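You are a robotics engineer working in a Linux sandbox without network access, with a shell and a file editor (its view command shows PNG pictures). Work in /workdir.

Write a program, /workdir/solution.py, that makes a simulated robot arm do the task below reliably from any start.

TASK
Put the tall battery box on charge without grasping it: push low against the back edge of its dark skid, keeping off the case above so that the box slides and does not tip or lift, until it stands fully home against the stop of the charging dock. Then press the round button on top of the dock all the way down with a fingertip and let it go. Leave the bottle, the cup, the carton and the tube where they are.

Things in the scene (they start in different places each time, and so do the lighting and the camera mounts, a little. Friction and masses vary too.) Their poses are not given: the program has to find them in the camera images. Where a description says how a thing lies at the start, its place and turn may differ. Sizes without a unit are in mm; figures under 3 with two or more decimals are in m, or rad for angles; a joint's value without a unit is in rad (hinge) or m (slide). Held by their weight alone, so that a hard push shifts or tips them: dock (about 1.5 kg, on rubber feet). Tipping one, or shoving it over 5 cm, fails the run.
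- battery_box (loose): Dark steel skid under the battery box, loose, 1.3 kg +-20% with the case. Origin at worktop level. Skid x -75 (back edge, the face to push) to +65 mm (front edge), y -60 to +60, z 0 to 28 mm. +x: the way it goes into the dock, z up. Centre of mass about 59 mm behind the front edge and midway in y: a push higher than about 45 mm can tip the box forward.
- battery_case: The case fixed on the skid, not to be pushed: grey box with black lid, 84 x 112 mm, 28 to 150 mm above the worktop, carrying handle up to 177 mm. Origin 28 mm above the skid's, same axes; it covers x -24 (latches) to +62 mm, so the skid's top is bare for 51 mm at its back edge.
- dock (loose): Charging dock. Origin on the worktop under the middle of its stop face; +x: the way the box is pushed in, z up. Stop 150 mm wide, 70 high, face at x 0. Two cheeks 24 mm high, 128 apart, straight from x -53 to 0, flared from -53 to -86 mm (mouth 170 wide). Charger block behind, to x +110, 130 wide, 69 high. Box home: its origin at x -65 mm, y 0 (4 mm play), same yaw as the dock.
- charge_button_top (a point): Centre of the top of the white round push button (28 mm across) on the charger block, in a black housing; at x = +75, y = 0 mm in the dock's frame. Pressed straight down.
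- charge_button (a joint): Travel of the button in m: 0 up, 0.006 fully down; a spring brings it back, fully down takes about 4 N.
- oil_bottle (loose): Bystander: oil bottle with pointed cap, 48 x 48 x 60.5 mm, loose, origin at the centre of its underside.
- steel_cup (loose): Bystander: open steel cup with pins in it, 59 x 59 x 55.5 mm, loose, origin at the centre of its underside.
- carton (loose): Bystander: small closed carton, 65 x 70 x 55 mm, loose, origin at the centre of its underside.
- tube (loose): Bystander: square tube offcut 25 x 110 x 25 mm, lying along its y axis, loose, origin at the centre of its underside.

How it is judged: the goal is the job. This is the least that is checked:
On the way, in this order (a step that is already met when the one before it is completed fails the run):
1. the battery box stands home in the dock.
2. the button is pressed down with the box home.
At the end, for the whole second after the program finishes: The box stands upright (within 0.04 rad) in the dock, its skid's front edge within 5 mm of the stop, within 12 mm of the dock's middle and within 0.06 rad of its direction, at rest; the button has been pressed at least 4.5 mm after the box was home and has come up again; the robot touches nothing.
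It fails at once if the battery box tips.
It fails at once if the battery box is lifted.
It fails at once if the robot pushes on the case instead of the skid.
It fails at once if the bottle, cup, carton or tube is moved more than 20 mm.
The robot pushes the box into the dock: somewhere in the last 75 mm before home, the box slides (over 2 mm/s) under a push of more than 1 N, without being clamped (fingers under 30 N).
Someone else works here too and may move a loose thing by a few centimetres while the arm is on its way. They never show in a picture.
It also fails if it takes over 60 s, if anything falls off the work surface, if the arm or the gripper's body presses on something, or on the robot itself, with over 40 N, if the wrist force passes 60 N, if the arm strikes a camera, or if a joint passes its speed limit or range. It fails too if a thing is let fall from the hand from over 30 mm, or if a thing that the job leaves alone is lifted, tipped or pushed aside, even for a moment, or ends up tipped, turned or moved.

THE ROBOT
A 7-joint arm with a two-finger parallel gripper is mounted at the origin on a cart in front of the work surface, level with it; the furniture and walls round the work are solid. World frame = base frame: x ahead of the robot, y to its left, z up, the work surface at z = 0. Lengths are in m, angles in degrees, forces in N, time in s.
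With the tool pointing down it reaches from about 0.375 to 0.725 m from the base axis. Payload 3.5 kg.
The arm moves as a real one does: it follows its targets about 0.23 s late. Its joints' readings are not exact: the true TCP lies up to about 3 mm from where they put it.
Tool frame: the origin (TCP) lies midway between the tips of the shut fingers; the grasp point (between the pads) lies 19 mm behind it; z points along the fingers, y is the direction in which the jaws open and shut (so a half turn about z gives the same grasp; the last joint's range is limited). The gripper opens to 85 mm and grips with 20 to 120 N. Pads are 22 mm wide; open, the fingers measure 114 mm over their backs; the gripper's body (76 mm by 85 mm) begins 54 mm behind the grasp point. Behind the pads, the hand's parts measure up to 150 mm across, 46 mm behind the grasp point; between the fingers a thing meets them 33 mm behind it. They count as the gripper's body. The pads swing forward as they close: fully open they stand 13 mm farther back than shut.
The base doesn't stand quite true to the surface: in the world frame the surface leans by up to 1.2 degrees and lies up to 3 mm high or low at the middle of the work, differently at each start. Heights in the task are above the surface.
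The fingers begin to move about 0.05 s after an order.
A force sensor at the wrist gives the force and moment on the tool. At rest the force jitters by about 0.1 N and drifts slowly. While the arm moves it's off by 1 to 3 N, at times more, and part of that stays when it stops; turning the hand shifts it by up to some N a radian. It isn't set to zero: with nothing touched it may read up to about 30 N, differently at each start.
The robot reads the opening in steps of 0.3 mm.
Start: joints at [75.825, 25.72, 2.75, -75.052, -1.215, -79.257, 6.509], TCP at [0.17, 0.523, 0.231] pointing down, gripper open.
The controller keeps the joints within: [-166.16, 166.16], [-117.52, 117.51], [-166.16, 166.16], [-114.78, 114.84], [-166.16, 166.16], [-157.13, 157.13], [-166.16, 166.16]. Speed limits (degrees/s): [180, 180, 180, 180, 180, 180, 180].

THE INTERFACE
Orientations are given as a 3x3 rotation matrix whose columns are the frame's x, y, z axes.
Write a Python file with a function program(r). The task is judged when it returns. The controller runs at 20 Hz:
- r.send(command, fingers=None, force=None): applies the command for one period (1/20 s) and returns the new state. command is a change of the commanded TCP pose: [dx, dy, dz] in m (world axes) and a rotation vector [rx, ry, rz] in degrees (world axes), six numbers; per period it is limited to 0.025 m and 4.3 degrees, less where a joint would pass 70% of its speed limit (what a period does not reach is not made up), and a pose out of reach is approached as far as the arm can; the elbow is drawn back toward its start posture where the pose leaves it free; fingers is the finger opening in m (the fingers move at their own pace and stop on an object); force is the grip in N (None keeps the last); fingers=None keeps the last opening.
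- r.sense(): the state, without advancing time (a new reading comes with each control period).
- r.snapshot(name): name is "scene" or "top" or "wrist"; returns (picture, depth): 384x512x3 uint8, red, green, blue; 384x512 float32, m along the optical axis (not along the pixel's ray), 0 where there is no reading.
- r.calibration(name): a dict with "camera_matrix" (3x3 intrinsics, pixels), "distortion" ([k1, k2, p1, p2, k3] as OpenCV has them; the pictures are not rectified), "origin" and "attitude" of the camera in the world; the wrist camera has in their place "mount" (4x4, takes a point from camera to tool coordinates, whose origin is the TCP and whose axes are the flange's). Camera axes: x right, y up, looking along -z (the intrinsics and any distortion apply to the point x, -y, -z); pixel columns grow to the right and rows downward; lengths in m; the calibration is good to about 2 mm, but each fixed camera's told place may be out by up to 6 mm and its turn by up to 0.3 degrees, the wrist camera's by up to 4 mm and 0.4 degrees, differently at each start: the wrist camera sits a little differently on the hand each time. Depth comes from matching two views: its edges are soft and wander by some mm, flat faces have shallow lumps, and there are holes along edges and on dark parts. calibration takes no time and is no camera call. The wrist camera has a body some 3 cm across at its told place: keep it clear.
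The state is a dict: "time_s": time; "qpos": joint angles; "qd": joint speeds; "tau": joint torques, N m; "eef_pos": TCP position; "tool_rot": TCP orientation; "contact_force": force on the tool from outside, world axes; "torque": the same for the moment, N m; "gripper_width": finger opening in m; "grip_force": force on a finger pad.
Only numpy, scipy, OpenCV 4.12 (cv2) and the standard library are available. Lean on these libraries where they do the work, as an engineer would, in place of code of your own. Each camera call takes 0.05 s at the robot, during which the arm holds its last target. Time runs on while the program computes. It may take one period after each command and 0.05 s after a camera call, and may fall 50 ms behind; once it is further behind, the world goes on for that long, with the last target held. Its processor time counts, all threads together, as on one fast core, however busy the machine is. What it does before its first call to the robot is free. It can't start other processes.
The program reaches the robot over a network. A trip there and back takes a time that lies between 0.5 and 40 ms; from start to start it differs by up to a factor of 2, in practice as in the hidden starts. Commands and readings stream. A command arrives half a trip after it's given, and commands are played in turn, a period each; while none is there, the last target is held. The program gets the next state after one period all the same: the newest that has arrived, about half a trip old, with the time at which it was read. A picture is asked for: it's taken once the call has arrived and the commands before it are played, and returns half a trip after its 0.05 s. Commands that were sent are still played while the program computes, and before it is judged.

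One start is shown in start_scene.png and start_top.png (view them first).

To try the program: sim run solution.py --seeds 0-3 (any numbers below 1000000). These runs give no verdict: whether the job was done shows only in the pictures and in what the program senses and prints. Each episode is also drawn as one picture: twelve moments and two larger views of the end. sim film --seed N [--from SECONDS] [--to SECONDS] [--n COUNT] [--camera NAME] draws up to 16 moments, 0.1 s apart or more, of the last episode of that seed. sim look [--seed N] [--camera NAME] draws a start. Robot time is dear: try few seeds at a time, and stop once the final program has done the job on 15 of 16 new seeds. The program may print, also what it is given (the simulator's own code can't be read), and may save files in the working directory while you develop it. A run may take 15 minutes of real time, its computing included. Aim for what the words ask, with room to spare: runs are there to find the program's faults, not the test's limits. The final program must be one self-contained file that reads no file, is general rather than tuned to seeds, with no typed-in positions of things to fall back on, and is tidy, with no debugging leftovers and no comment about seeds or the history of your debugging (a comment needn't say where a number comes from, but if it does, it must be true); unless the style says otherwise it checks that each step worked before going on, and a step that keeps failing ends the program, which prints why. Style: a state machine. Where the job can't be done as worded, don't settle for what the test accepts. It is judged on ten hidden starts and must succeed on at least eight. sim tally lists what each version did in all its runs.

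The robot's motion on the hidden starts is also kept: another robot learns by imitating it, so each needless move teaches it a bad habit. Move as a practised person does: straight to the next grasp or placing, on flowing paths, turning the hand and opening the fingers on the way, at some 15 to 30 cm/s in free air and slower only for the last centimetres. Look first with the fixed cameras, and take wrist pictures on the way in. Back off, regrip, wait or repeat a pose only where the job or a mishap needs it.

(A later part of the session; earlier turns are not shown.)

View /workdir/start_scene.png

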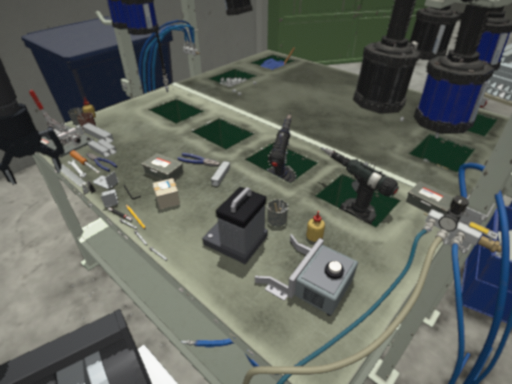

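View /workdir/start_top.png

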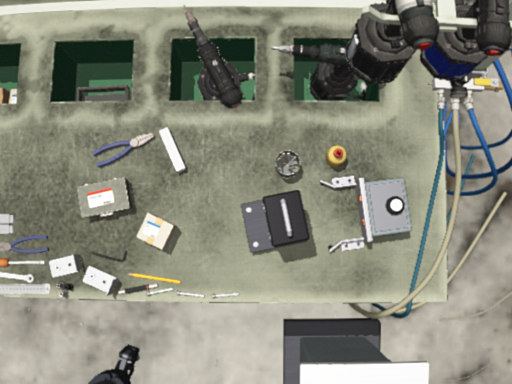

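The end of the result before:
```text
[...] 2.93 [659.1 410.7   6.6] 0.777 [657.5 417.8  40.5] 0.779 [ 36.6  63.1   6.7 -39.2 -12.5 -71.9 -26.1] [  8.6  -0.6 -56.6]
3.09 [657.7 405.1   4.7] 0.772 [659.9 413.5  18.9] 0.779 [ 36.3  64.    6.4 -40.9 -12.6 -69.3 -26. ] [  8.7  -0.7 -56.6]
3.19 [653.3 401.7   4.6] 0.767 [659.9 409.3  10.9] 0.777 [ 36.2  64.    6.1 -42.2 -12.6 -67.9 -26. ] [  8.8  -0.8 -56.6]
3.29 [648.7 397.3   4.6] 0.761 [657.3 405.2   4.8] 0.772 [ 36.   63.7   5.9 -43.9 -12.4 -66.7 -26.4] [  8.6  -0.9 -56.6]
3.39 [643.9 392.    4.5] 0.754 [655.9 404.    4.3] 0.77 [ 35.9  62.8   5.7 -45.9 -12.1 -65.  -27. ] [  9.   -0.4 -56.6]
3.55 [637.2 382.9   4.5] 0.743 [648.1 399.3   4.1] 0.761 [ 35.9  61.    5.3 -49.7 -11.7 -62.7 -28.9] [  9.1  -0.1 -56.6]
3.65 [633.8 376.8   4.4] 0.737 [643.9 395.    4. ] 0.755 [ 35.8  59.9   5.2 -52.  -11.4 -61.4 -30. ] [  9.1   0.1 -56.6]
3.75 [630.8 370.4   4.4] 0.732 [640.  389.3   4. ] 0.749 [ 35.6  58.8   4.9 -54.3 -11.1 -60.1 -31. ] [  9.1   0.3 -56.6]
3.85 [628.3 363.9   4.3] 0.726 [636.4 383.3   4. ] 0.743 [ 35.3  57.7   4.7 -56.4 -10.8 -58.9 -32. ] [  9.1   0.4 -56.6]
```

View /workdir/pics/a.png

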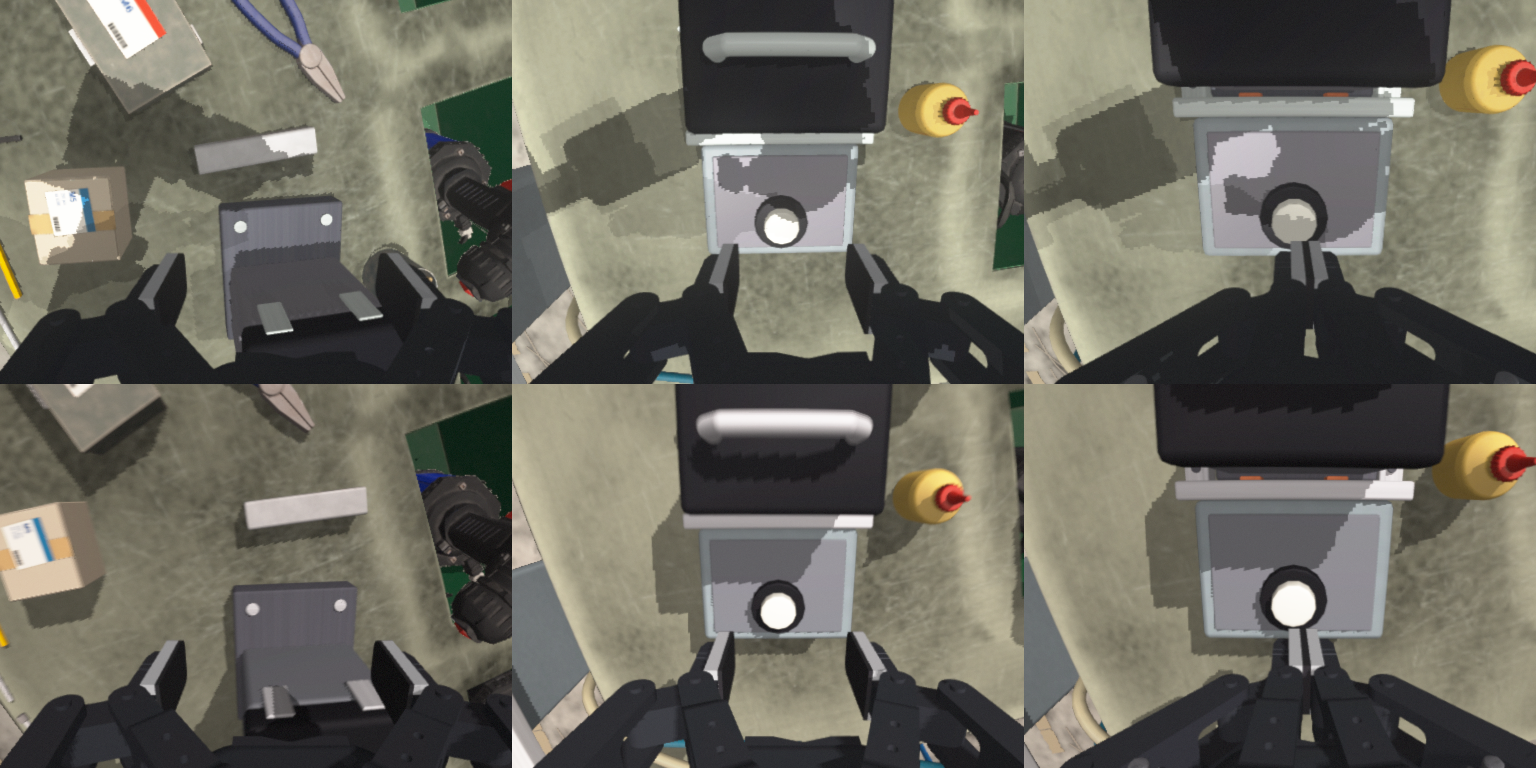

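```bash
cd /workdir; cat > t10.py <<'E'
import pickle,glob
from solution import *
for f in glob.glob('data/r*.pkl')+glob.glob('old/r*.pkl'):
    d=pickle.load(open(f,'rb')); W=[p for p in d['pics'] if p[0]=='wrist']
    if not W: continue
    c=d['cal']['wrist']; M=c['mount']; n,p,s,a=W[0]
    v=View(Camera(c),*p,s['tool_rot']@M[:3,:3],s['eef_pos']+s['tool_rot']@M[:3,3]); b=v.locate(BOX,d['ev'][0][3])
    z=v.align(BOX.edges,b,1e-4,1e-4,1)
    print(f,'room %.0f'%(v.room_behind(b)*1e3),'strength %.2f'%(z[1]/z[2]),z[2],np.round(relative(d['ev'][0][3],b)*[1e3,1e3,57.3],1))
E
python t10.py; sed -n '100,500p' solution.py
```

View /workdir/pics/film_26_13.png

```text
data/r6052_1654.pkl room 39 strength 0.43 63 [1.4 2.2 0. ]
data/r6089_1180.pkl room 58 strength 0.39 62 [-1.2 14.1 -0.1]
old/r5623_1434.pkl room 135 strength 0.45 52 [11.5  6.5  1.1]
old/r4857_988.pkl room 62 strength 0.52 52 [0.2 4.7 1. ]
old/r4452_864.pkl room 140 strength 0.53 52 [1.5 5.2 0.5]
old/r6095_960.pkl room 144 strength 0.39 54 [5.6 1.4 0. ]
old/r5834_675.pkl room 137 strength 0.44 52 [ 0.8 10.1  0.3]
old/r4966_643.pkl room 120 strength 0.44 55 [1.  7.5 0. ]
old/r5073_1296.pkl room 64 strength 0.53 50 [ 0.5 10.1  0.2]
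old/r5577_482.pkl room 96 strength 0.52 52 [-2.   6.4  0.3]
old/r5972_32.pkl room 184 strength 0.53 52 [ 1.2  4.6 -0.3]
old/r5896_1000.pkl room 67 strength 0.51 52 [4.2 6.3 1.7]
old/r5030_928.pkl room 120 strength 0.46 52 [2.1 4.1 0. ]
old/r5288_912.pkl room 126 strength 0.35 52 [12.7  3.2 -1. ]
                line((SKID_BACK, 0.052), (SKID_BACK, -0.052), 0.028, 0.0, DARK, 16),
                mirrored(line((-0.035, 0.060), (-0.070, 0.060), 0.028, 0.0, DARK, 6)),
                mirrored(circle((-0.058, 0.042), 0.006, 0.030, 0.028, BRIGHT, 12)),     # bolts
                line((0.062, -0.046), (0.062, 0.046), 0.148, 0.130, DARK, 14),          # lid
                line((-0.022, 0.046), (-0.022, -0.046), 0.148, 0.130, DARK, 10),
                mirrored(line((0.054, 0.0555), (-0.014, 0.0555), 0.148, 0.130, DARK, 12)),
                line((0.025, -0.030), (0.025, 0.030), 0.172, 0.172, BRIGHT, 12),        # handle
                line((0.015, 0.030), (0.015, -0.030), 0.172, 0.172, BRIGHT, 12)]))

DOCK = Model(face(0.006, 0.104, 0.058, 0.069),
             (0.055, 0.072),
             np.vstack([
                 circle(BUTTON[:2], 0.014, BUTTON[2], 0.081, BRIGHT, 24),
                 circle(BUTTON[:2], 0.021, 0.081, 0.069, DARK, 24),                     # housing
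                 line((0.0, 0.070), (0.0, -0.070), 0.070, 0.070, BRIGHT, 20),           # stop
                 line((0.012, -0.070), (0.012, 0.070), 0.070, 0.070, BRIGHT, 20),
                 mirrored(line((0.100, 0.0628), (0.020, 0.0628), 0.067, 0.067, EITHER, 10)),  # block
                 line((0.1075, -0.055), (0.1075, 0.055), 0.067, 0.067, EITHER, 14),
                 mirrored(line((-0.012, 0.089), (-0.048, 0.089), 0.003, 0.0, BRIGHT, 6))]))  # feet


# ---------------------------------------------------------------- vision

class Camera:
    """Intrinsics, and the ray of every second pixel."""

    def __init__(self, calibration):
        self.calibration = calibration
        self.matrix, self.distortion = calibration["camera_matrix"], calibration["distortion"]
        v, u = np.mgrid[0:384:2, 0:512:2].astype(float)
        flat = cv2.undistortPoints(np.dstack([u, v]).reshape(-1, 1, 2), self.matrix,
                                   self.distortion).reshape(*u.shape, 2)
        self.rays = np.dstack([flat[..., 0], -flat[..., 1], -np.ones_like(u)])


class View:
    """One picture with its depth, placed in the world."""

    def __init__(self, camera, picture, depth, attitude, origin, table=None):
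        self.camera, self.depth, self.attitude, self.origin = camera, depth, attitude, origin
        # Slopes of log brightness, scaled to an edge's step, and the nearest depth around.
        blur = max(0.4, 0.0012 * camera.matrix[0, 0] / origin[2])
        shade = np.log(cv2.cvtColor(picture, cv2.COLOR_RGB2GRAY).astype(np.float32) + 20)
        shade = cv2.GaussianBlur(shade, (0, 0), blur) * (1.2 * float(np.hypot(blur, 0.8)))
        self.slopes = cv2.merge([cv2.Sobel(shade, -1, 1, 0, ksize=1),
                                 cv2.Sobel(shade, -1, 0, 1, ksize=1)])
        self.nearest = cv2.erode(np.where(depth > 0, depth, np.float32(9)), np.ones((7, 7)))
        self.valid = depth[::2, ::2] > 0
        self.points = (camera.rays * depth[::2, ::2, None]) @ attitude.T + origin
        self.table = self.fit_table() if table is None else table
        self.height = self.points[..., 2] - level(self.table, self.points[..., :2])

    def fit_table(self):
        points = self.points[::2, ::2][self.valid[::2, ::2]]
        reach = np.hypot(points[:, 0], points[:, 1])
        points = points[(abs(points[:, 2]) < 0.03) & (reach > 0.35) & (reach < 0.8)]
        if len(points) < 300:
            raise Failure("the work surface is not in view")
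        terms = np.c_[points[:, :2], np.ones(len(points))]
        plane = np.array([0, 0, np.median(points[:, 2])])
        for band in (0.012, 0.008, 0.005, 0.004, 0.004):
            on = abs(points[:, 2] - terms @ plane) < band
            plane = np.linalg.lstsq(terms[on], points[on, 2], rcond=None)[0]
        return plane

    def project(self, points):
        """Pixel coordinates and depths of world points."""
        seen = (points - self.origin) @ self.attitude * [1, -1, -1]
        flat = seen[..., :2] / seen[..., 2:]
        flat = flat * (1 + self.camera.distortion[0] * (flat ** 2).sum(-1, keepdims=True))
        pixels = flat @ self.camera.matrix[:2, :2].T + self.camera.matrix[:2, 2]
        return pixels.astype(np.float32), seen[..., 2]

    def locate(self, model, guess=None):
        """The thing's pose, or None. Heights propose and confirm it; edges make it exact."""
        guesses = [g for g in self.propose(model)
                   if guess is None or abs(wrap(g[2] - guess[2])) < np.pi / 4]
        guesses = [g for g in guesses if self.agreement(model, g) > 0.6]
        if guess is not None:
            guesses = [g for g in guesses if apart(g, guess) > 0.008] + [guess]
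        if not guesses:
            return None
        pose = max((self.align(model.edges, g, 0.022, 0.07, 19) for g in guesses),
                   key=lambda fit: fit[1])[0]
        for shift, turn in ((0.003, 0.03), (0.002, 0.016), (0.0008, 0.006)):
            pose, strength, samples = self.align(model.edges, pose, shift, turn, 9)
        sure = samples >= 24 and strength > 0.18 * samples and self.agreement(model, pose) > 0.75
        return pose if sure else None

    def propose(self, model):
        """Four quarter turns on every patch with the height and size of the thing's roof."""
        middle, roof = model.roof
        at_roof = self.valid & (abs(self.height - roof) < 0.014)
        mask = cv2.morphologyEx(at_roof.astype(np.uint8), cv2.MORPH_CLOSE, np.ones((3, 3)))
        mask = cv2.morphologyEx(mask, cv2.MORPH_OPEN, np.ones((3, 3)))
        count, labels, stats, _ = cv2.connectedComponentsWithStats(mask)
        for label in range(1, count):
            if stats[label, cv2.CC_STAT_AREA] < 100:
                continue
            patch = self.points[(labels == label) & at_roof][:, :2].astype(np.float32)
            centre, size, angle = cv2.minAreaRect(patch)
            if min(size) > 0.05 and max(size) < 0.19:
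                for yaw in np.radians(angle + np.arange(0, 360, 90)):
                    yield compose(np.r_[centre, yaw], [-middle, 0, 0])

    def agreement(self, model, pose):
        """The share of the thing's unhidden top that has the depth this pose calls for."""
        pixels, distance = self.project(place(pose, model.tops, self.table))
        measured = cv2.remap(self.depth, pixels[None], None, cv2.INTER_NEAREST)[0]
        excess = (measured - distance)[measured > 0]
        excess = excess[excess > -0.012]
        return (excess < 0.012).mean() if len(excess) >= 12 else 0.0

    def room_behind(self, box):
        """The free length of table behind the skid, in the lane that the fingers need."""
        low = self.valid & (self.height > 0.008) & (self.height < 0.07)
        x, y = ((self.points[low][:, :2] - box[:2]) @ rot2(box[2])).T
        gaps = np.sort(SKID_BACK - x[(abs(y) < 0.055) & (x < SKID_BACK - 0.010)])
        return gaps[20] if len(gaps) > 20 else np.inf

    def height_of(self, point):
        """The height above the table of the surface seen around a world point, or None."""
        offset = self.points - point
        near = self.valid & (np.linalg.norm(offset[..., :2], axis=-1) < 0.009)
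        near &= abs(offset[..., 2]) < 0.015
        return np.median(self.height[near]) if near.sum() > 10 else None

    def align(self, edges, pose, shift, turn, count):
        """The pose on a grid about `pose` that puts the most samples on edges of the picture.

        Also returns the summed strength of those edges, each 0 to 1, and how many are unhidden.
        """
        xy, normal, top, foot, shade = edges[:, :2], edges[:, 2:4], *edges[:, 4:].T
        eye = relative(pose, np.r_[self.origin[:2], 0])[:2]
        z = np.where(((eye - xy) * normal).sum(1) > 0, foot, top)   # the outline as seen

        def seen(move):
            return self.project(place(compose(pose, move), np.c_[xy, z], self.table))

        pixels, distance = seen(np.zeros(3))
        rates = np.array([(seen(move)[0] - pixels) / 0.002 for move in 0.002 * np.eye(3)])
        along = rates[0] * -normal[:, 1:] + rates[1] * normal[:, :1]
        inward = along[:, ::-1] * [1, -1] / np.linalg.norm(along, axis=1, keepdims=True)

        shifts, turns = np.linspace(-shift, shift, count), np.linspace(-turn, turn, 5)
        moves = np.stack(np.meshgrid(shifts, shifts, turns), -1).reshape(-1, 3).astype(np.float32)
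        moved = pixels + (moves @ rates.reshape(3, -1)).reshape(len(moves), -1, 2)
        slopes = cv2.remap(self.slopes, moved, None, cv2.INTER_CUBIC) * np.float32(inward)
        step = slopes[..., 0] + slopes[..., 1]
        contrast = np.where(shade == EITHER, 0.6 * abs(step), (step * np.float32(shade)).clip(0))
        visible = cv2.remap(self.nearest, moved, None, cv2.INTER_NEAREST) > distance - 0.04
        scores = (visible * contrast / (contrast + 0.5)).sum(1)
        best = scores.argmax()
        return compose(pose, moves[best]), scores[best], visible[best].sum()


# ---------------------------------------------------------------- arm

PERIOD = 0.05
LAG = 0.21                              # the arm follows its target this late
EXPOSURE = 0.05                         # a picture is this much older than the state after it
SHOULDER = np.array([0.0, 0.0, 0.248])
HAND_LENGTH = 0.321                     # from the wrist's centre to the TCP
REACH = 0.76                            # from shoulder to wrist, the elbow still a little bent


def planar(hand):
    return hand[[0, 1, 3]]


def attitude_of(target):
    return Rotation.from_euler("ZYX", target[3:])


def shaft(target):
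    """The way from the TCP to the wrist, per m of height."""
    axis = attitude_of(target).apply([0, 0, 1])
    return axis / axis[2]


def stretch(target):
    """The distance from shoulder to wrist that a target calls for."""
    return np.linalg.norm(target[:3] + attitude_of(target).apply([0, 0, HAND_LENGTH]) - SHOULDER)


class Arm:
    """The hand as (x, y, z, yaw); a target adds (pitch, roll), its lean from pointing down.

    Yaw is the direction of the tool's -x axis: the way it pushes, with the camera behind.
    """

    def __init__(self, robot):
        self.robot = robot
        self.cameras = {name: Camera(robot.calibration(name)) for name in ("top", "wrist")}
        self.twist = 0.0                # true yaw minus its reading
        self.state = robot.sense()
        self.target = np.r_[self.hand, 0, 0]
        self.commanded = [np.r_[self.time, 0, 0, 0, 0]]     # time, running sum of the commands
        self.clock = self.time

    @property
    def time(self):
        return self.state["time_s"]

    @property
    def force(self):
        return self.state["contact_force"]

    @property
    def hand(self):
        return self.hand_of(self.state)

    def hand_of(self, state):
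        axis = -state["tool_rot"][:, 0]
        return np.r_[state["eef_pos"], np.arctan2(axis[1], axis[0]) + self.twist]

    def add_twist(self, angle):
        self.twist += angle
        self.target = self.target + [0, 0, 0, angle, 0, 0]

    def heading(self):
        """Where the hand will stand once it has caught up with its target."""
        log = np.array(self.commanded[-20:])
        followed = [np.interp(self.time - LAG, log[:, 0], column) for column in log.T[1:]]
        return self.hand + log[-1, 1:] - followed

    def true_up_target(self):
        """Take up the standing offset between target and readings; for a slow hand only."""
        self.target = np.r_[self.heading(), self.target[4:]]

    def restart_clock(self):
        self.clock = self.time

    def tick(self, picture_next=False):
        """The time that the next step has to cover.

        A picture holds the target for a period; the steps before and after it make that up.
        """
        due = self.time + (1.5 if picture_next else 1.0) * PERIOD
        span = np.clip(due - self.clock, 0.5 * PERIOD, 2 * PERIOD)
        self.clock = due
        return span

    def move(self, target, fingers=None):
        change = target - self.target
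        change[:3] *= min(1.0, 0.024 / (np.linalg.norm(change[:3]) + 1e-9))
        change[3:] = np.clip(wrap(change[3:]), -0.04, 0.04)
        turn = attitude_of(self.target + change) * attitude_of(self.target).inv()
        self.target = self.target + change
        self.commanded.append(np.r_[self.time, self.commanded[-1][1:] + change[:4]])
        self.state = self.robot.send(np.r_[change[:3], turn.as_rotvec(degrees=True)], fingers)

    def snapshot(self, name):
        """Picture, depth, and the TCP's position and attitude at the moment they were taken."""
        picture, depth = self.robot.snapshot(name)
        before, after = self.state, self.robot.sense()
        self.state = after
        span = max(after["time_s"] - before["time_s"], EXPOSURE)
        share = 1 - EXPOSURE / span
        position = before["eef_pos"] + share * (after["eef_pos"] - before["eef_pos"])
        turn = Rotation.from_matrix(after["tool_rot"] @ before["tool_rot"].T).as_rotvec()
        attitude = Rotation.from_rotvec(share * turn).as_matrix() @ before["tool_rot"]
        return picture, depth, {"eef_pos": position, "tool_rot": attitude}

    def top_view(self, offset, table):
        """A view from the top camera, shifted by `offset`, and the hand at that moment."""
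        picture, depth, state = self.snapshot("top")
        camera = self.cameras["top"]
        told = camera.calibration
        view = View(camera, picture, depth, told["attitude"], told["origin"] + offset, table)
        return view, self.hand_of(state)

    def wrist_view(self):
        """A view from the wrist camera, and the hand at that moment."""
        picture, depth, state = self.snapshot("wrist")
        camera = self.cameras["wrist"]
        mount = camera.calibration["mount"]
        tool = Rotation.from_euler("z", self.twist).as_matrix() @ state["tool_rot"]
        view = View(camera, picture, depth, tool @ mount[:3, :3],
                    state["eef_pos"] + tool @ mount[:3, 3])
        return view, self.hand_of(state)


class Glide:
    """A flowing move of the hand that rounds the corners of a polygon, which may be re-aimed."""

    TOP_SPEED, SPEED_UP, SLOW_DOWN, CORNERING = 0.27, 0.6, 0.4, 0.6

    def __init__(self, corners, end_speed, start_speed=0.0):
        self.corners = self.unwrapped(corners)
        self.wanted = self.corners.copy()
        count = len(corners)
        knots = np.r_[0, 0, np.linspace(0, 1, count - 1), 1, 1]
        self.basis = BSpline(knots, np.eye(count), 2)
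        self.stations = np.linspace(0, 1, 300)
        points = self.basis(self.stations) @ self.corners[:, :3]
        legs = np.diff(points, axis=0)
        lengths = np.linalg.norm(legs, axis=1) + 1e-9
        self.distances = np.r_[0, np.cumsum(lengths)]
        bend = np.linalg.norm(np.gradient(legs / lengths[:, None], axis=0), axis=1) / lengths
        limits = np.r_[np.minimum(self.CORNERING / (bend + 1e-9), self.TOP_SPEED ** 2),
                       end_speed ** 2]
        braking = 2 * self.SLOW_DOWN * self.distances
        self.limits = np.sqrt(np.minimum.accumulate((limits + braking)[::-1])[::-1] - braking)
        self.travelled, self.speed = 0.0, start_speed

    @staticmethod
    def unwrapped(corners):
        corners = np.array(corners)
        corners[:, 3] = np.unwrap(corners[:, 3])
        return corners

    @property
    def left(self):
        return self.distances[-1] - self.travelled

    @property
    def done(self):
        return self.left < 1e-6

    @property
    def off_aim(self):
        weights = [1, 1, 1, 0.1, 0.1, 0.1]
        return np.linalg.norm((self.wanted - self.corners) * weights, axis=1).max()

    def aim(self, corners):
        """New corners, the first one apart; the path drifts over to them."""
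        self.wanted = self.unwrapped(np.vstack([self.corners[0], corners[1:]]))

    def advance(self, span, room=np.inf):
        """The next target; the move brakes so as to go no farther than `room`."""
        self.corners += (self.wanted - self.corners) * min(
            span / 0.15, 0.1 * span / (self.off_aim + 1e-9))
        ahead = self.travelled + 0.5 * self.speed * span
        room = max(room, 0.0)
        self.speed = min(self.speed + self.SPEED_UP * span,
                         np.interp(ahead, self.distances, self.limits),
                         np.sqrt(2 * self.SPEED_UP * room))
        self.travelled += min(self.speed * span, self.left, room)
        return self.basis(np.interp(self.travelled, self.distances, self.stations)) @ self.corners


# ---------------------------------------------------------------- the job

# A far skid is reached by leaning the hand toward the base: mostly sideways, as the case stands
# in front. The fingers then stand closer together, so that both still meet the skid's edge.
# Each pair gives the value for an upright hand and for full lean.
PITCH, ROLL = (0.0, 0.08), (0.0, 0.27)
PUSH_OPENING = (0.070, 0.040)
PUSH_HEIGHT = (0.004, 0.013)            # of the TCP; parted fingertips stand higher than it
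OPEN = 0.085
STANDOFF = 0.016                        # how far behind the skid the fingers come down
SINK = 0.012                            # per m pushed, so that friction holds the skid down
PAD = 0.011                             # half the width of a finger
TOUCH = SKID_BACK - PAD                 # x of the TCP in the box's frame while it pushes
CLEAR_HEIGHT = 0.225                    # over the box's handle
LOW_STRETCH = 0.075                     # the end of the approach, down among the things
LOOK_INTERVAL = 0.4
PUSH_SPEED, SEAT_SPEED, PRESS_SPEED = 0.07, 0.012, 0.012
SEAT_FORCE, JAM_FORCE = 2.2, 6.0        # over what the sliding box takes
PRESS_FORCE = 7.0
TRIES = 3


def steer(front):
    """The change, per m pushed, of the pose of the skid's front middle in the dock's frame.

    Pushed by two fingers, the front edge can run a little askew of the box's heading. That
    takes up small offsets; the box is turned toward the dock's axis only for larger ones.
    """
    x, y, yaw = front
    course = -np.arctan(1.2 * y / max(THROAT - x, 0.025))
    heading = np.clip(course - np.clip(course, -0.2, 0.2), -0.4, 0.4)
    direction = yaw + np.clip(course - yaw, -0.27, 0.27)
    turn = np.clip((heading - yaw) / 0.027, -10.0, 10.0)
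    return np.array([np.cos(direction), np.sin(direction), turn])


class Job:
    """The state machine: each state is a method that returns the next state, or None."""

    def __init__(self, robot):
        self.arm = Arm(robot)
        self.box = self.dock = self.table = None
        self.top_offset = np.zeros(3)   # corrects the top camera's told place
        self.registered = False         # whether the wrist camera has supplied that correction
        self.standoff = STANDOFF
        self.looked = 0.0               # time of the last top picture
        self.stroke = 0.0               # the button's travel, as felt
        self.setbacks = 0

    def run(self):
        state = self.survey
        while state is not None:
            print(f"{self.arm.time:5.1f} s  {state.__name__}")
            self.arm.restart_clock()
            state = state()

    def setback(self, reason, remedy):
        self.setbacks += 1
        if self.setbacks >= TRIES or self.arm.time > 45:
```

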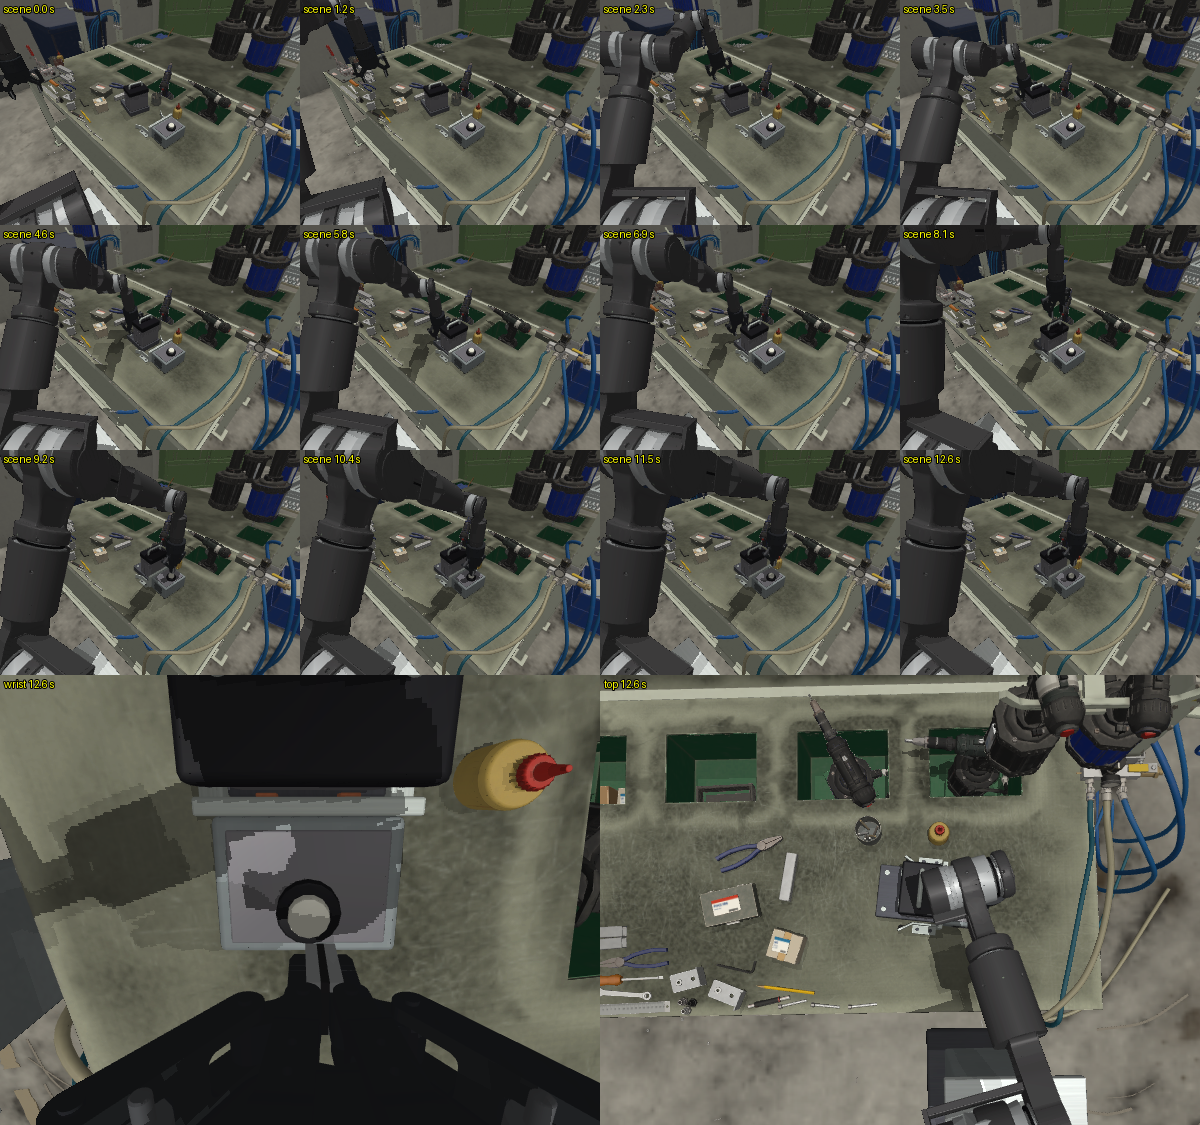

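```bash
cd /workdir; sed -i 's/if room < 2 \* PAD + 0.010:/if room < 2 * PAD + 0.008:/' solution.py
python - <<'E'
s=open('dev.py').read()
s=s.replace("R.pics.append(('scene',r.snapshot('scene'),None,r.sense()))","R.pics.append(('end',r.snapshot('top'),None,r.sense()))")
s=s.replace("    R=Rec(r); s0=r.sense(); J=S['Job']; job=R.job=J(R)\n","    R=Rec(r); s0=r.sense(); J=S['Job']; job=R.job=J(R)\n    if 'inject' in globals(): job=R.job=inject(job,R) or job\n")
open('dev.py','w').write(s)
ghost='''
def ghost(job,until,off):
    V=S['View']; loc=V.locate
    def f(v,m,g=None):
        p=loc(v,m,g)
        if m is S['BOX'] and p is not None and v.origin[2]>1 and not until(): p=S['compose'](p,np.array(off))
        return p
    V.locate=f
'''
open('fa.py','w').write(s+ghost+'''
def inject(job,R):
    # box seems to jump 30 mm late in the approach; then the push stops 10 mm short; then a missed press
    ghost(job,lambda: job.arm.time>1.5,[.015,.026,.1])
    d={'n':0}; push=job.push; rel=job.release; look=job.look
    def push_():
        d['n']+=1
        if d['n']==1:
            def lk():
                o=look(); job.dock=S['compose'](job.dock,np.array([-.015,0,0])); return o
            job.look=lk; r=push(); job.look=look; job.dock=S['compose'](job.dock,np.array([.015,0,0])); return r
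        return push()
    def release_():
        if 'r' not in d: d['r']=1; job.stroke=0
        return rel()
    job.push=push_; job.release=release_
''')
open('fb.py','w').write(s+ghost+'''
def inject(job,R):
    # box seems to jump 20 mm exactly between the top and wrist pictures; then a false jam mid-push
    ghost(job,lambda: any(p[0]=='wrist' for p in R.pics),[.012,-.016,0])
    S['JAM_FORCE']=-9; bo=job.back_off
    def back_off_(): S['JAM_FORCE']=6.; return bo()
    job.back_off=back_off_
''')
open('fc.py','w').write(s+'''
def inject(job,R):
    job.look(); a=job.arm; home=a.target.copy(); G=S['Glide']; k=job.dock
    def P(y,z): return np.r_[S['place'](k,[.035,y,z],job.table),k[2]+np.pi/2*0,0,0]
    job.follow(G([home,P(.095,.25),P(.095,.2),P(.095,.03)],.02),0.)
    job.follow(G([a.target,P(.07,.03),P(.043,.03)],.02))
    for _ in range(6): a.move(a.target)
    job.follow(G([a.target,P(.07,.03),P(.07,.27),P(.07,.28),home],.02),.085)
    for _ in range(8): a.move(a.target)
    R.log.clear(); R.pics.clear(); job.dock=None; job.box=None
''')
E
mv data/r* old/; (sim run fa.py --seeds 20; sim run fb.py --seeds 21; sim run fc.py --seeds 10) 2>&1; python sum.py
```

```text
seed 20: ran (16.53 s, 0.11 s of it while the program computed)
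  peaks (forces smoothed over 0.04 s; joint_speed as a share of its limit): {'wrist_N': 17.85, 'joint_speed': 0.34}
  printed:
      0.0 s  survey
      0.1 s  approach
      2.9 s  push_
      5.9 s  cross
             box 10.0 mm from the stop, -0.3 mm off the middle, turned 0.003 rad
             box 9.6 mm from the stop, -1.0 mm off the middle, turned 0.010 rad
             box -1.9 mm from the stop, -1.2 mm off the middle, turned 0.007 rad
      9.2 s  press
     10.7 s  release_
             button pressed 0.0 mm
             the button did not go down; trying again
     11.4 s  aim_again
     12.9 s  press
     14.4 s  release_
             button pressed 6.4 mm
             button up again, 91.1 mm high
    OK
    4600_1231
seed 20 drawn, picture: /workdir/pics/film_27_20.png
1 run
seed 21: ran (14.81 s, 0.11 s of it while the program computed)
  peaks (forces smoothed over 0.04 s; joint_speed as a share of its limit): {'wrist_N': 16.07, 'joint_speed': 0.25}
  printed:
      0.0 s  survey
      0.1 s  approach
      3.4 s  push
             the box jams on its way in; trying again
      4.1 s  back_off_
      5.2 s  approach
      6.0 s  push
      8.3 s  cross
             box 0.8 mm from the stop, -0.4 mm off the middle, turned 0.001 rad
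     11.2 s  press
     12.7 s  release
             button pressed 6.9 mm
             button up again, 91.3 mm high
    OK
    5965_266
seed 21 drawn, picture: /workdir/pics/film_28_21.png
1 run
seed 10: ran (26.08 s, 0.33 s of it while the program computed)
  peaks (forces smoothed over 0.04 s; joint_speed as a share of its limit): {'wrist_N': 12.45, 'joint_speed': 0.23}
  printed:
     10.1 s  survey
     10.2 s  approach
     13.2 s  push
             the box jams on its way in; trying again
     14.3 s  back_off
     15.5 s  approach
     16.3 s  push
             the box has left the fingers; trying again
     17.6 s  back_off
     18.7 s  approach
     19.6 s  push
     22.0 s  cross
             box 3.1 mm from the stop, 1.6 mm off the middle, turned -0.070 rad
             box 3.3 mm from the stop, 1.5 mm off the middle, turned -0.065 rad
             box 3.3 mm from the stop, 0.6 mm off the middle, turned -0.060 rad
    Traceback (most recent call last):
      File "/workdir/fc.py", line 19, in program
        try: job.run(); print('OK')
             ~~~~~~~^^
      File "<string>", line 496, in run
      File "<string>", line 737, in cross
      File "<string>", line 501, in setback
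    Failure: the box is not seen to be home
    6095_1045
seed 10 drawn, picture: /workdir/pics/film_29_10.png
1 run
4600_1231 front0 [-130.1   35.7   15.5] off [ 6.4  4.2 -8.2] twist -0.7 unseen 0
   MOVED box 1.68 1.79 [-28.6  10.   -5.9]
   load [5.  3.1 2.  1.7 2.3 2.5 2.7 2.8] | end [ 3.8  3.8  4.1  4.1  4.   4.   3.8  3.6  3.9  3.   2.2  1.2  0.9 -0.6]
   fz -3.2 4.7 leave [ 4.   3.2  1.7  0.5 -0.6 -0.1  0.3 -0.   0.  -0.3] h 4.4
   front held [97.1 -0.8  0.2]
5965_266 front0 [-118.5  -13.7   -7.7] off [-1.4 -9.3 -6.2] twist -0.6 unseen 0
   MOVED box 2.52 2.63 [19.3  5.8 -0.3]
   load [2.3 0.4 2.8 2.  3.4 2.2 3.1 3.4] | end [ 3.6  2.9  3.1  3.3  3.3  3.2  5.5  6.9  8.   7.3  6.3  3.6 -0.1 -0.2]
   fz -1.9 4.5 leave [ 2.7  2.6  3.   1.5  0.4  0.1 -0.3 -0.3 -0.7  0.3] h 3.1
   front [-127.7    2.7   -8.8] [-110.1    5.1   -2.5] [-92.6   2.2  -1.5] [-92.6   2.2  -1.5] [-92.3   2.4  -1.2] [-65.4   1.1  -0.3] [-29.4  -0.8  -0.4] held [86.1 -1.8 -0.3]
6095_1045 front0 [-131.3   51.3    6.1] off [ 1.8 -5.8 -5.1] twist -0.2 unseen 0
   MOVED dock 14.16 15.47 [ -7.9 -12.9  -2.7]
   MOVED dock 16.54 17.06 [ -9.8 -16.   -3.9]
   MOVED dock 17.06 17.57 [-11.8 -22.5  -7.3]
   MOVED dock 17.57 18.68 [-2.9 -6.7 -2.6]
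   MOVED dock 19.76 20.27 [ -3.8 -10.4  -4.6]
   load [ 1.5  2.2 12.1 10.4  8.7 10.3  9.6  9.   8.1  2.5  3.6  3.6  2.4  3.3] | end [3.3 3.  2.8 3.  2.9 4.3 4.9 5.8 6.4 6.2 4.9 1.9 0.5 0.5]
   fz -2.0 9.6 leave [-1.4 -2.  -1.3 -0.6  1.5  1.9  0.9  0.4  0.5 -0.4] h 13.4
   front [-124.5   46.9    1.3] [-101.2   39.3  -12.4] [-100.3   36.6  -15. ] [-100.5   37.   -14.6] [-99.8  36.8 -15. ] [-95.1  36.1 -10.3] [-84.2  34.3   1.3] [-78.8  34.6   8.2] [-78.1  34.1   7.8] [-78.1  34.2   8.1] [-76.8  19.1   1.6] [-51.7   0.4 -16.8] [-18.2  -4.5 -10.9] held [ 87.3 -12.3  -2.9]
```

```bash
cd /workdir; cat > t11.py <<'E'
import pickle
from solution import *
from t1 import draw
np.set_printoptions(precision=1,suppress=True)
d=pickle.load(open('data/r4600_1231.pkl','rb')); c=d['cal']['wrist']; cam=Camera(c); M=c['mount']; ims=[]; k=compose(d['ev'][-1][4],[.0,0,0])
for n,p,s,a in [p for p in d['pics'] if p[0]=='wrist'][1:4]:
    v=View(cam,*p,s['tool_rot']@M[:3,:3],s['eef_pos']+s['tool_rot']@M[:3,3]); k=v.locate(DOCK,k); b=v.locate(BOX,compose(k,[-.065,0,0]))
    print(s['eef_pos']*1e3,k*1e3,relative(k,compose(b,[.065,0,0]))*1e3,[v.align(m.edges,q,1e-4,1e-4,1)[1:] for m,q in((DOCK,k),(BOX,b))],v.agreement(BOX,b))
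    ims.append(draw(v,p[0],[(DOCK,k),(BOX,b)],1.6)[:500,150:700])
cv2.imwrite('pics/a.png',np.hstack(ims))
E
python t11.py
```

View /workdir/pics/a.png

```text
Traceback (most recent call last):
  File "/workdir/t11.py", line 7, in <module>
    v=View(cam,*p,s['tool_rot']@M[:3,:3],s['eef_pos']+s['tool_rot']@M[:3,3]); k=v.locate(DOCK,k); b=v.locate(BOX,compose(k,[-.065,0,0]))
                                                                                                                 ~~~~~~~^^^^^^^^^^^^^^^
  File "/workdir/solution.py", line 41, in compose
    return np.r_[frame[:2] + rot2(frame[2]) @ local[:2], wrap(frame[2] + local[2])]
                 ~~~~~^^^^
TypeError: 'NoneType' object is not subscriptable
```

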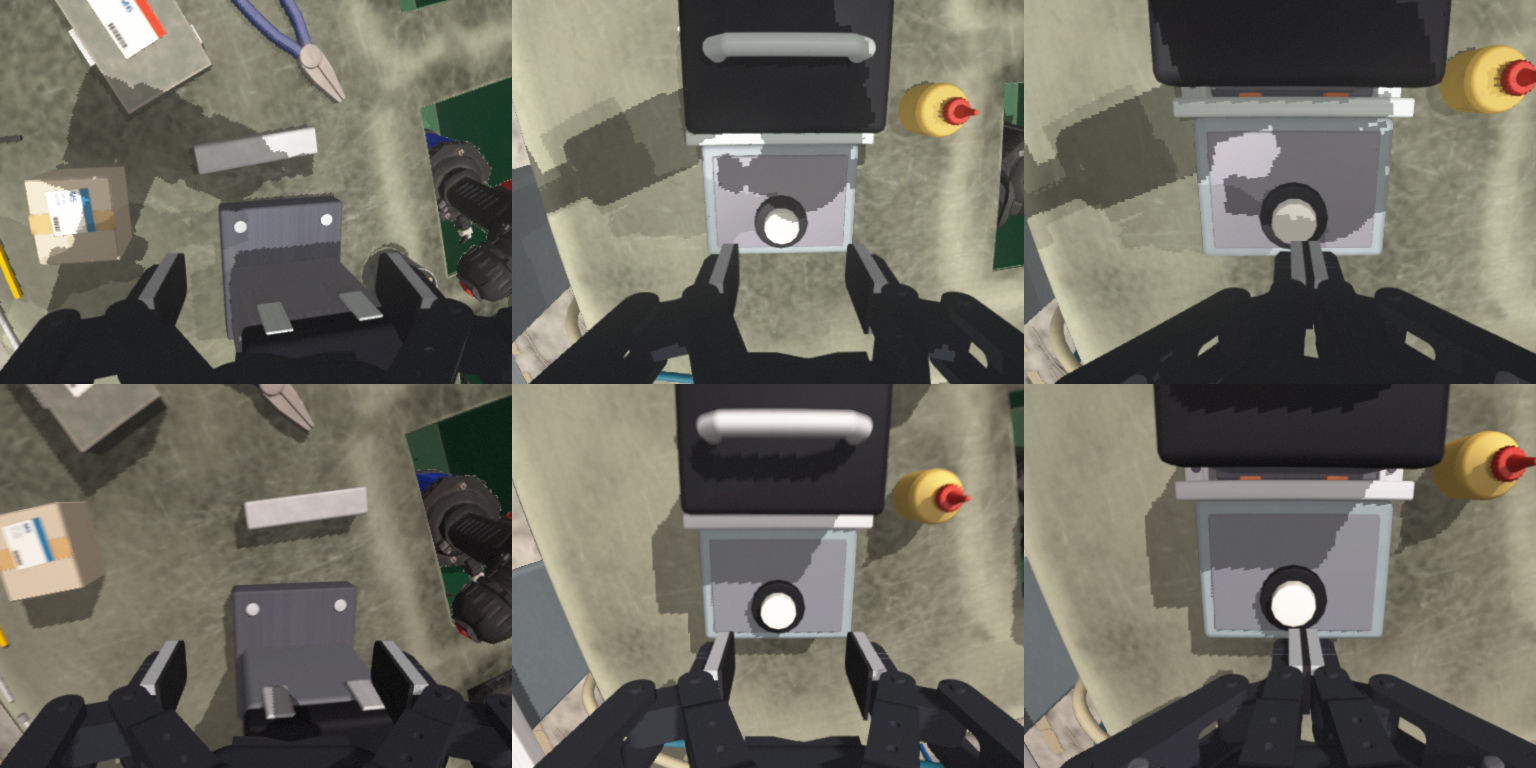

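```bash
cd /workdir; sed -i "s/\[p for p in d\['pics'\] if p\[0\]=='wrist'\]\[1:4\]/[p for p in d['pics'] if p[0]=='wrist' and p[2]['time_s']>6][:3]/" t11.py; python t11.py;  python - <<'E'
import pickle
d=pickle.load(open('/workdir/data/r4600_1231.pkl','rb')); print([(p[0],round(p[3]['time_s'],2)) for p in d['pics']]); print([(e[0],round(e[1],2),e[2] is True) for e in d['ev']][:10])
E
```

View /workdir/pics/a.png

```text
[453.9  75.6 187.3] [  449.1   127.1 -1549.7] [-10.   -0.6   3. ] [(np.float32(53.68501), np.int64(120)), (np.float32(30.00078), np.int64(56))] 1.0
[453.5  66.6 171.9] [  449.3   126.9 -1555.7] [-9.6 -0.9 12. ] [(np.float32(53.252823), np.int64(121)), (np.float32(20.361664), np.int64(40))] 1.0
[452.9  61.6 161.8] [  449.3   126.7 -1555.7] [ 1.7 -1.  10. ] [(np.float32(53.751907), np.int64(123)), (np.float32(11.700143), np.int64(40))] 0.8309859154929577
[('top', 0.06), ('top', 0.62), ('top', 1.18), ('wrist', 1.68), ('top', 1.79), ('wrist', 2.16), ('top', 2.27), ('top', 2.83), ('top', 3.38), ('top', 3.94), ('top', 4.46), ('top', 5.02), ('wrist', 8.32), ('wrist', 8.43), ('wrist', 8.54), ('wrist', 12.01), ('wrist', 15.12), ('end', 15.18)]
[('look', 0.06, False), ('look', 0.62, False), ('look', 1.18, False), ('register', 1.68, False), ('look', 1.79, False), ('register', 2.16, True), ('look', 2.27, False), ('look', 2.83, False)]
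```

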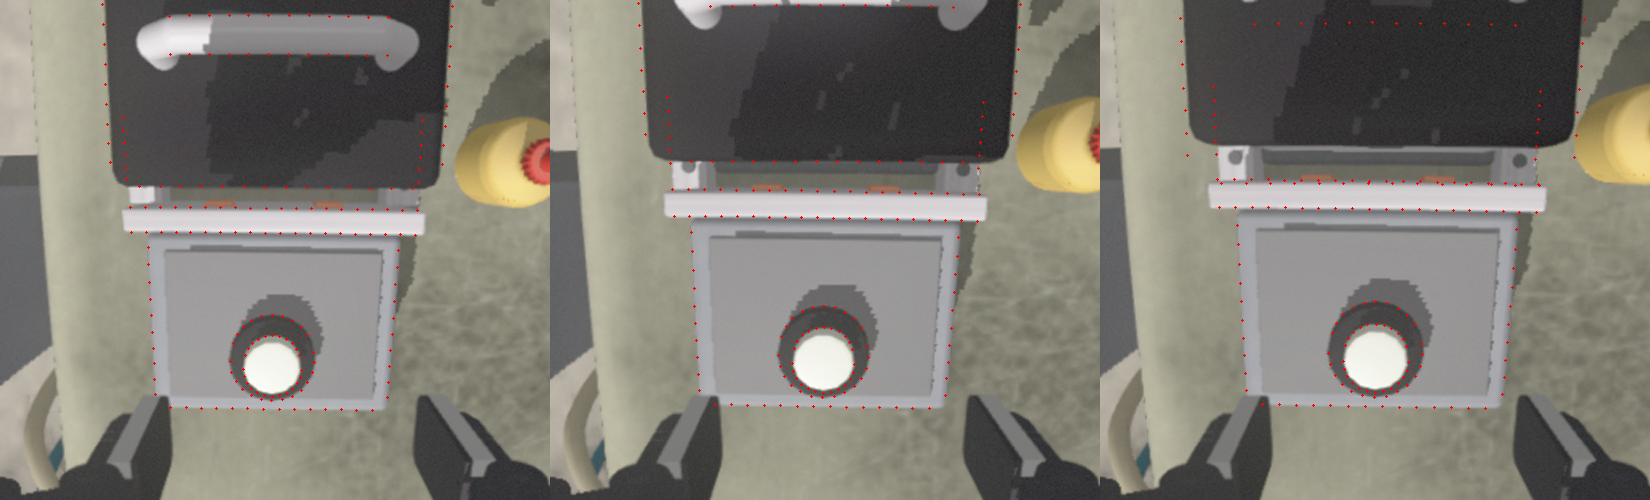

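```bash
cd /workdir; python - <<'E'
s=open('solution.py').read()
def rep(a,b,n=1):
    global s
    assert s.count(a)==n,(a,s.count(a))
    s=s.replace(a,b)
rep('''        if box is None:
            return None
        self.box = box
        return relative(dock,''','''        if box is None or view.agreement(BOX, box) < 0.92:
            return None
        self.box = box
        return relative(dock,''')
rep('''            if front is not None:
                x, y, yaw = front
                print(f"         box {-x * 1e3:.1f} mm from the stop, {y * 1e3:.1f} mm off the"
                      f" middle, turned {yaw:.3f} rad")
                home = x > -0.003 and abs(y) < 0.009 and abs(yaw) < 0.045
            misses += not home
            if misses >= TRIES:
                return self.setback("the box is not seen to be home", self.climb)
            glide.aim(corners())
''','''            if front is None:
                misses += 1
                if misses >= TRIES:
                    return self.setback("the box is not seen in the dock", self.climb)
                continue
            x, y, yaw = front
            print(f"         box {-x * 1e3:.1f} mm from the stop, {y * 1e3:.1f} mm off the middle,"
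                  f" turned {yaw:.3f} rad")
            home = x > -0.0035 and abs(y) < 0.009 and abs(yaw) < 0.05
            if not home:
                return self.setback("the box is not home", self.climb)
            glide.aim(corners())
''')
rep("SEAT_FORCE, JAM_FORCE = 2.2, 6.0        # over what the sliding box takes\n","SLIDE_FORCE = 5.0                       # the most that the sliding box is expected to take\nSEAT_FORCE, JAM_FORCE = 2.2, 5.0        # over what it does take\n")
rep('''                if min(loads[-2:]) - np.median(loads[8:]) > JAM_FORCE:
''','''                sliding = min(np.median(loads[8:]), np.median(loads[:3]) + SLIDE_FORCE)
                if min(loads[-2:]) - sliding > JAM_FORCE:
''')
rep('''                held = self.look()
                if held is None:
''','''                dock = self.dock
                held = self.look()
                if gap < CHEEK_LENGTH + 0.02 and apart(dock, self.dock) > 0.012:
                    return self.setback("the dock gives way", self.back_off)
                if held is None:
''')
rep("THROAT = -0.053                         # where the dock's cheeks become straight\n","CHEEK_LENGTH = 0.086\nTHROAT = -0.053                         # where the dock's cheeks become straight\n")
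rep('''        speed, loads, deadline = 0.04, [], arm.time + 10
''','''        speed, loads, deadline = 0.04, [], arm.time + 10
''')
open('solution.py','w').write(s)
E
sed -i "s/S\['JAM_FORCE'\]=6./S['JAM_FORCE']=5./" fb.py; sed -i 's/P(.043,.03)/P(.055,.03)/' fc.py
python - <<'E'
s=open('/workdir/fa.py').read().replace("if 'r' not in d: d['r']=1; job.stroke=0","pass"); open('/workdir/fa.py','w').write(s)
E
mv data/r* old/; (sim run fa.py --seeds 20; sim run fc.py --seeds 10) 2>&1; python sum.py
```

```text
seed 20: ran (24.22 s, 0.12 s of it while the program computed)
  peaks (forces smoothed over 0.04 s; joint_speed as a share of its limit): {'wrist_N': 14.01, 'joint_speed': 0.34}
  printed:
      0.0 s  survey
      0.1 s  approach
      2.9 s  push_
      5.9 s  cross
             box 10.0 mm from the stop, -0.3 mm off the middle, turned 0.003 rad
             the box is not home; trying again
      8.3 s  climb
      9.0 s  approach
     11.2 s  push_
     11.9 s  cross
             box 3.6 mm from the stop, -0.3 mm off the middle, turned -0.005 rad
             the box is not home; trying again
     14.3 s  climb
     15.0 s  approach
     17.2 s  push_
     17.8 s  cross
             box 1.4 mm from the stop, -1.7 mm off the middle, turned 0.005 rad
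     20.7 s  press
     22.1 s  release_
             button pressed 6.4 mm
             button up again, 91.2 mm high
    OK
    4600_1231
seed 20 drawn, picture: /workdir/pics/film_30_20.png
1 run
seed 10: ran (21.06 s, 0.17 s of it while the program computed)
  peaks (forces smoothed over 0.04 s; joint_speed as a share of its limit): {'wrist_N': 13.51, 'joint_speed': 0.23}
  printed:
     10.0 s  survey
     10.1 s  approach
     13.1 s  push
             the box jams on its way in; trying again
     14.2 s  back_off
     15.4 s  approach
     16.2 s  push
             the dock gives way; trying again
     17.0 s  back_off
     18.1 s  approach
     18.9 s  push
    Traceback (most recent call last):
      File "/workdir/fc.py", line 19, in program
        try: job.run(); print('OK')
             ~~~~~~~^^
      File "<string>", line 498, in run
      File "<string>", line 700, in push
      File "<string>", line 503, in setback
    Failure: the dock gives way
    6096_1034
seed 10 drawn, picture: /workdir/pics/film_31_10.png
1 run
4600_1231 front0 [-130.1   35.7   15.5] off [ 6.4  4.2 -8.2] twist -0.7 unseen 0
   MOVED box 1.68 1.79 [-28.6  10.   -5.9]
   load [ 5.   3.1  2.   1.7  2.3  2.5  2.7  2.8  3.8  4.  -0.4  3.3 -0.3] | end [-0.  -0.1  0.5  2.3  2.4  2.7  2.7  4.3  3.9  3.   2.2  1.2  0.9 -0.6]
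   fz -3.2 4.7 leave [ 4.   3.2  1.7  0.5 -0.6 -0.1  0.3 -0.   0.  -0.3] h 4.4
   front held [97.1 -0.8  0.2]
6096_1034 front0 [-131.5   46.7    6. ] off [ 1.8 -5.8 -5.1] twist -0.2 unseen 0
   MOVED dock 14.01 15.37 [ -8.2 -13.9  -2.9]
   MOVED dock 16.39 16.96 [ -9.3 -16.5  -4.4]
   MOVED dock 16.96 18.07 [-4.9 -9.4 -3. ]
   MOVED dock 19.14 19.71 [-10.1 -16.1  -5.2]
   load [ 1.1  2.9  9.9 10.3  9.5  1. ] | end [ 9.8  9.   9.3 10.1  9.7  6.8  7.9  2.8]
   fz -0.3 11.3 leave [] h 12.2
   front [-126.8   43.3    2.7] [-103.4   35.   -11.3] [-100.3   33.5  -14.2] [-99.7  34.6 -13. ] [-99.1  34.9 -13.2] [-94.5  32.3  -9.4] [-91.1  32.2  -4.5] [-90.9  32.4  -4.4] [-90.6  32.6  -4.3] [-87.5  16.8 -11.2] held [87.9 -4.7  1.2]
```

```bash
cd /workdir; cat > t12.py <<'E'
from solution import *
def run(f,slip,dead,hmax,gain=1.2):
    tip=0;pen=0
    while f[0]<0:
        x,y,yaw=f; c=-np.arctan(gain*y/max(THROAT-x,.025)); h=np.clip(c-np.clip(c,-dead,dead),-hmax,hmax); d=yaw+np.clip(c-yaw,-slip,slip)
        f=f+.002*np.array([np.cos(d),np.sin(d),np.clip((h-yaw)/.027,-10,10)])
        k=compose(f,[0,.06,0])
        if k[0]<-.086: tip=k[1]-.085
        elif k[0]<0: pen=max(pen,k[1]-(.064+max(0,-.053-k[0])*21/33))
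    return tip,pen,f[2]
for P in((.27,.2,.4),(.44,.35,.4),(.44,.35,.15),(.44,.4,.0),(.44,.3,.25)):
    print(P)
    for x0 in(-.11,-.13,-.16):
        print('  x',x0,' | '.join('y%d a%+.1f: tip%+3.0f wedge%2.0f yaw%+.0f'%(y*1e3,a,*(np.array(run(np.array([x0,y,a]),*P))*[1e3,1e3,57.3])) for y,a in((.02,.15),(.035,.1),(.035,-.1),(.047,.1),(.047,-.1))))
E
python t12.py
```

```text
(0.27, 0.2, 0.4)
  x -0.11 y20 a+0.1: tip -9 wedge 0 yaw-1 | y35 a+0.1: tip +5 wedge13 yaw-3 | y35 a-0.1: tip +4 wedge 7 yaw-2 | y47 a+0.1: tip+17 wedge25 yaw-6 | y47 a-0.1: tip+16 wedge19 yaw-4
  x -0.13 y20 a+0.1: tip-15 wedge 0 yaw-0 | y35 a+0.1: tip -1 wedge 2 yaw-1 | y35 a-0.1: tip -6 wedge 0 yaw-1 | y47 a+0.1: tip+11 wedge13 yaw-3 | y47 a-0.1: tip +7 wedge 6 yaw-2
  x -0.16 y20 a+0.1: tip-20 wedge 0 yaw+0 | y35 a+0.1: tip-13 wedge 0 yaw-0 | y35 a-0.1: tip-14 wedge 0 yaw-0 | y47 a+0.1: tip -4 wedge 0 yaw-1 | y47 a-0.1: tip -8 wedge 0 yaw-1
(0.44, 0.35, 0.4)
  x -0.11 y20 a+0.1: tip-14 wedge 0 yaw+0 | y35 a+0.1: tip +2 wedge 4 yaw-1 | y35 a-0.1: tip +1 wedge 1 yaw-1 | y47 a+0.1: tip+14 wedge17 yaw-2 | y47 a-0.1: tip+14 wedge13 yaw-1
  x -0.13 y20 a+0.1: tip-18 wedge 0 yaw+0 | y35 a+0.1: tip -9 wedge 0 yaw-0 | y35 a-0.1: tip -9 wedge 0 yaw-0 | y47 a+0.1: tip +4 wedge 3 yaw-1 | y47 a-0.1: tip +0 wedge 1 yaw-1
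  x -0.16 y20 a+0.1: tip-20 wedge 0 yaw+0 | y35 a+0.1: tip-16 wedge 0 yaw+0 | y35 a-0.1: tip-16 wedge 0 yaw-0 | y47 a+0.1: tip-11 wedge 0 yaw-0 | y47 a-0.1: tip-11 wedge 0 yaw-0
(0.44, 0.35, 0.15)
  x -0.11 y20 a+0.1: tip-14 wedge 0 yaw+0 | y35 a+0.1: tip +1 wedge 5 yaw-1 | y35 a-0.1: tip +0 wedge 1 yaw-1 | y47 a+0.1: tip+13 wedge16 yaw-2 | y47 a-0.1: tip+12 wedge12 yaw-1
  x -0.13 y20 a+0.1: tip-18 wedge 0 yaw+0 | y35 a+0.1: tip -9 wedge 0 yaw-0 | y35 a-0.1: tip -9 wedge 0 yaw-0 | y47 a+0.1: tip +3 wedge 5 yaw-1 | y47 a-0.1: tip -1 wedge 1 yaw-1
  x -0.16 y20 a+0.1: tip-20 wedge 0 yaw+0 | y35 a+0.1: tip-16 wedge 0 yaw+0 | y35 a-0.1: tip-16 wedge 0 yaw-0 | y47 a+0.1: tip-11 wedge 0 yaw-0 | y47 a-0.1: tip-11 wedge 0 yaw-0
(0.44, 0.4, 0.0)
  x -0.11 y20 a+0.1: tip-15 wedge 0 yaw+0 | y35 a+0.1: tip -0 wedge 7 yaw+0 | y35 a-0.1: tip -2 wedge 2 yaw-0 | y47 a+0.1: tip+12 wedge19 yaw+0 | y47 a-0.1: tip+10 wedge14 yaw-0
  x -0.13 y20 a+0.1: tip-18 wedge 0 yaw+0 | y35 a+0.1: tip -8 wedge 0 yaw+0 | y35 a-0.1: tip-12 wedge 0 yaw-0 | y47 a+0.1: tip +4 wedge 9 yaw+0 | y47 a-0.1: tip -0 wedge 4 yaw-0
  x -0.16 y20 a+0.1: tip-20 wedge 0 yaw+0 | y35 a+0.1: tip-16 wedge 0 yaw+0 | y35 a-0.1: tip-16 wedge 0 yaw-0 | y47 a+0.1: tip-10 wedge 0 yaw+0 | y47 a-0.1: tip-13 wedge 0 yaw-0
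(0.44, 0.3, 0.25)
  x -0.11 y20 a+0.1: tip-13 wedge 0 yaw-0 | y35 a+0.1: tip +2 wedge 4 yaw-1 | y35 a-0.1: tip +0 wedge 2 yaw-1 | y47 a+0.1: tip+14 wedge16 yaw-2 | y47 a-0.1: tip+12 wedge12 yaw-2
  x -0.13 y20 a+0.1: tip-18 wedge 0 yaw+0 | y35 a+0.1: tip -8 wedge 0 yaw-0 | y35 a-0.1: tip -8 wedge 0 yaw-0 | y47 a+0.1: tip +3 wedge 3 yaw-1 | y47 a-0.1: tip +0 wedge 1 yaw-1
  x -0.16 y20 a+0.1: tip-20 wedge 0 yaw+0 | y35 a+0.1: tip-16 wedge 0 yaw-0 | y35 a-0.1: tip-16 wedge 0 yaw-0 | y47 a+0.1: tip-10 wedge 0 yaw-0 | y47 a-0.1: tip-10 wedge 0 yaw-0
```

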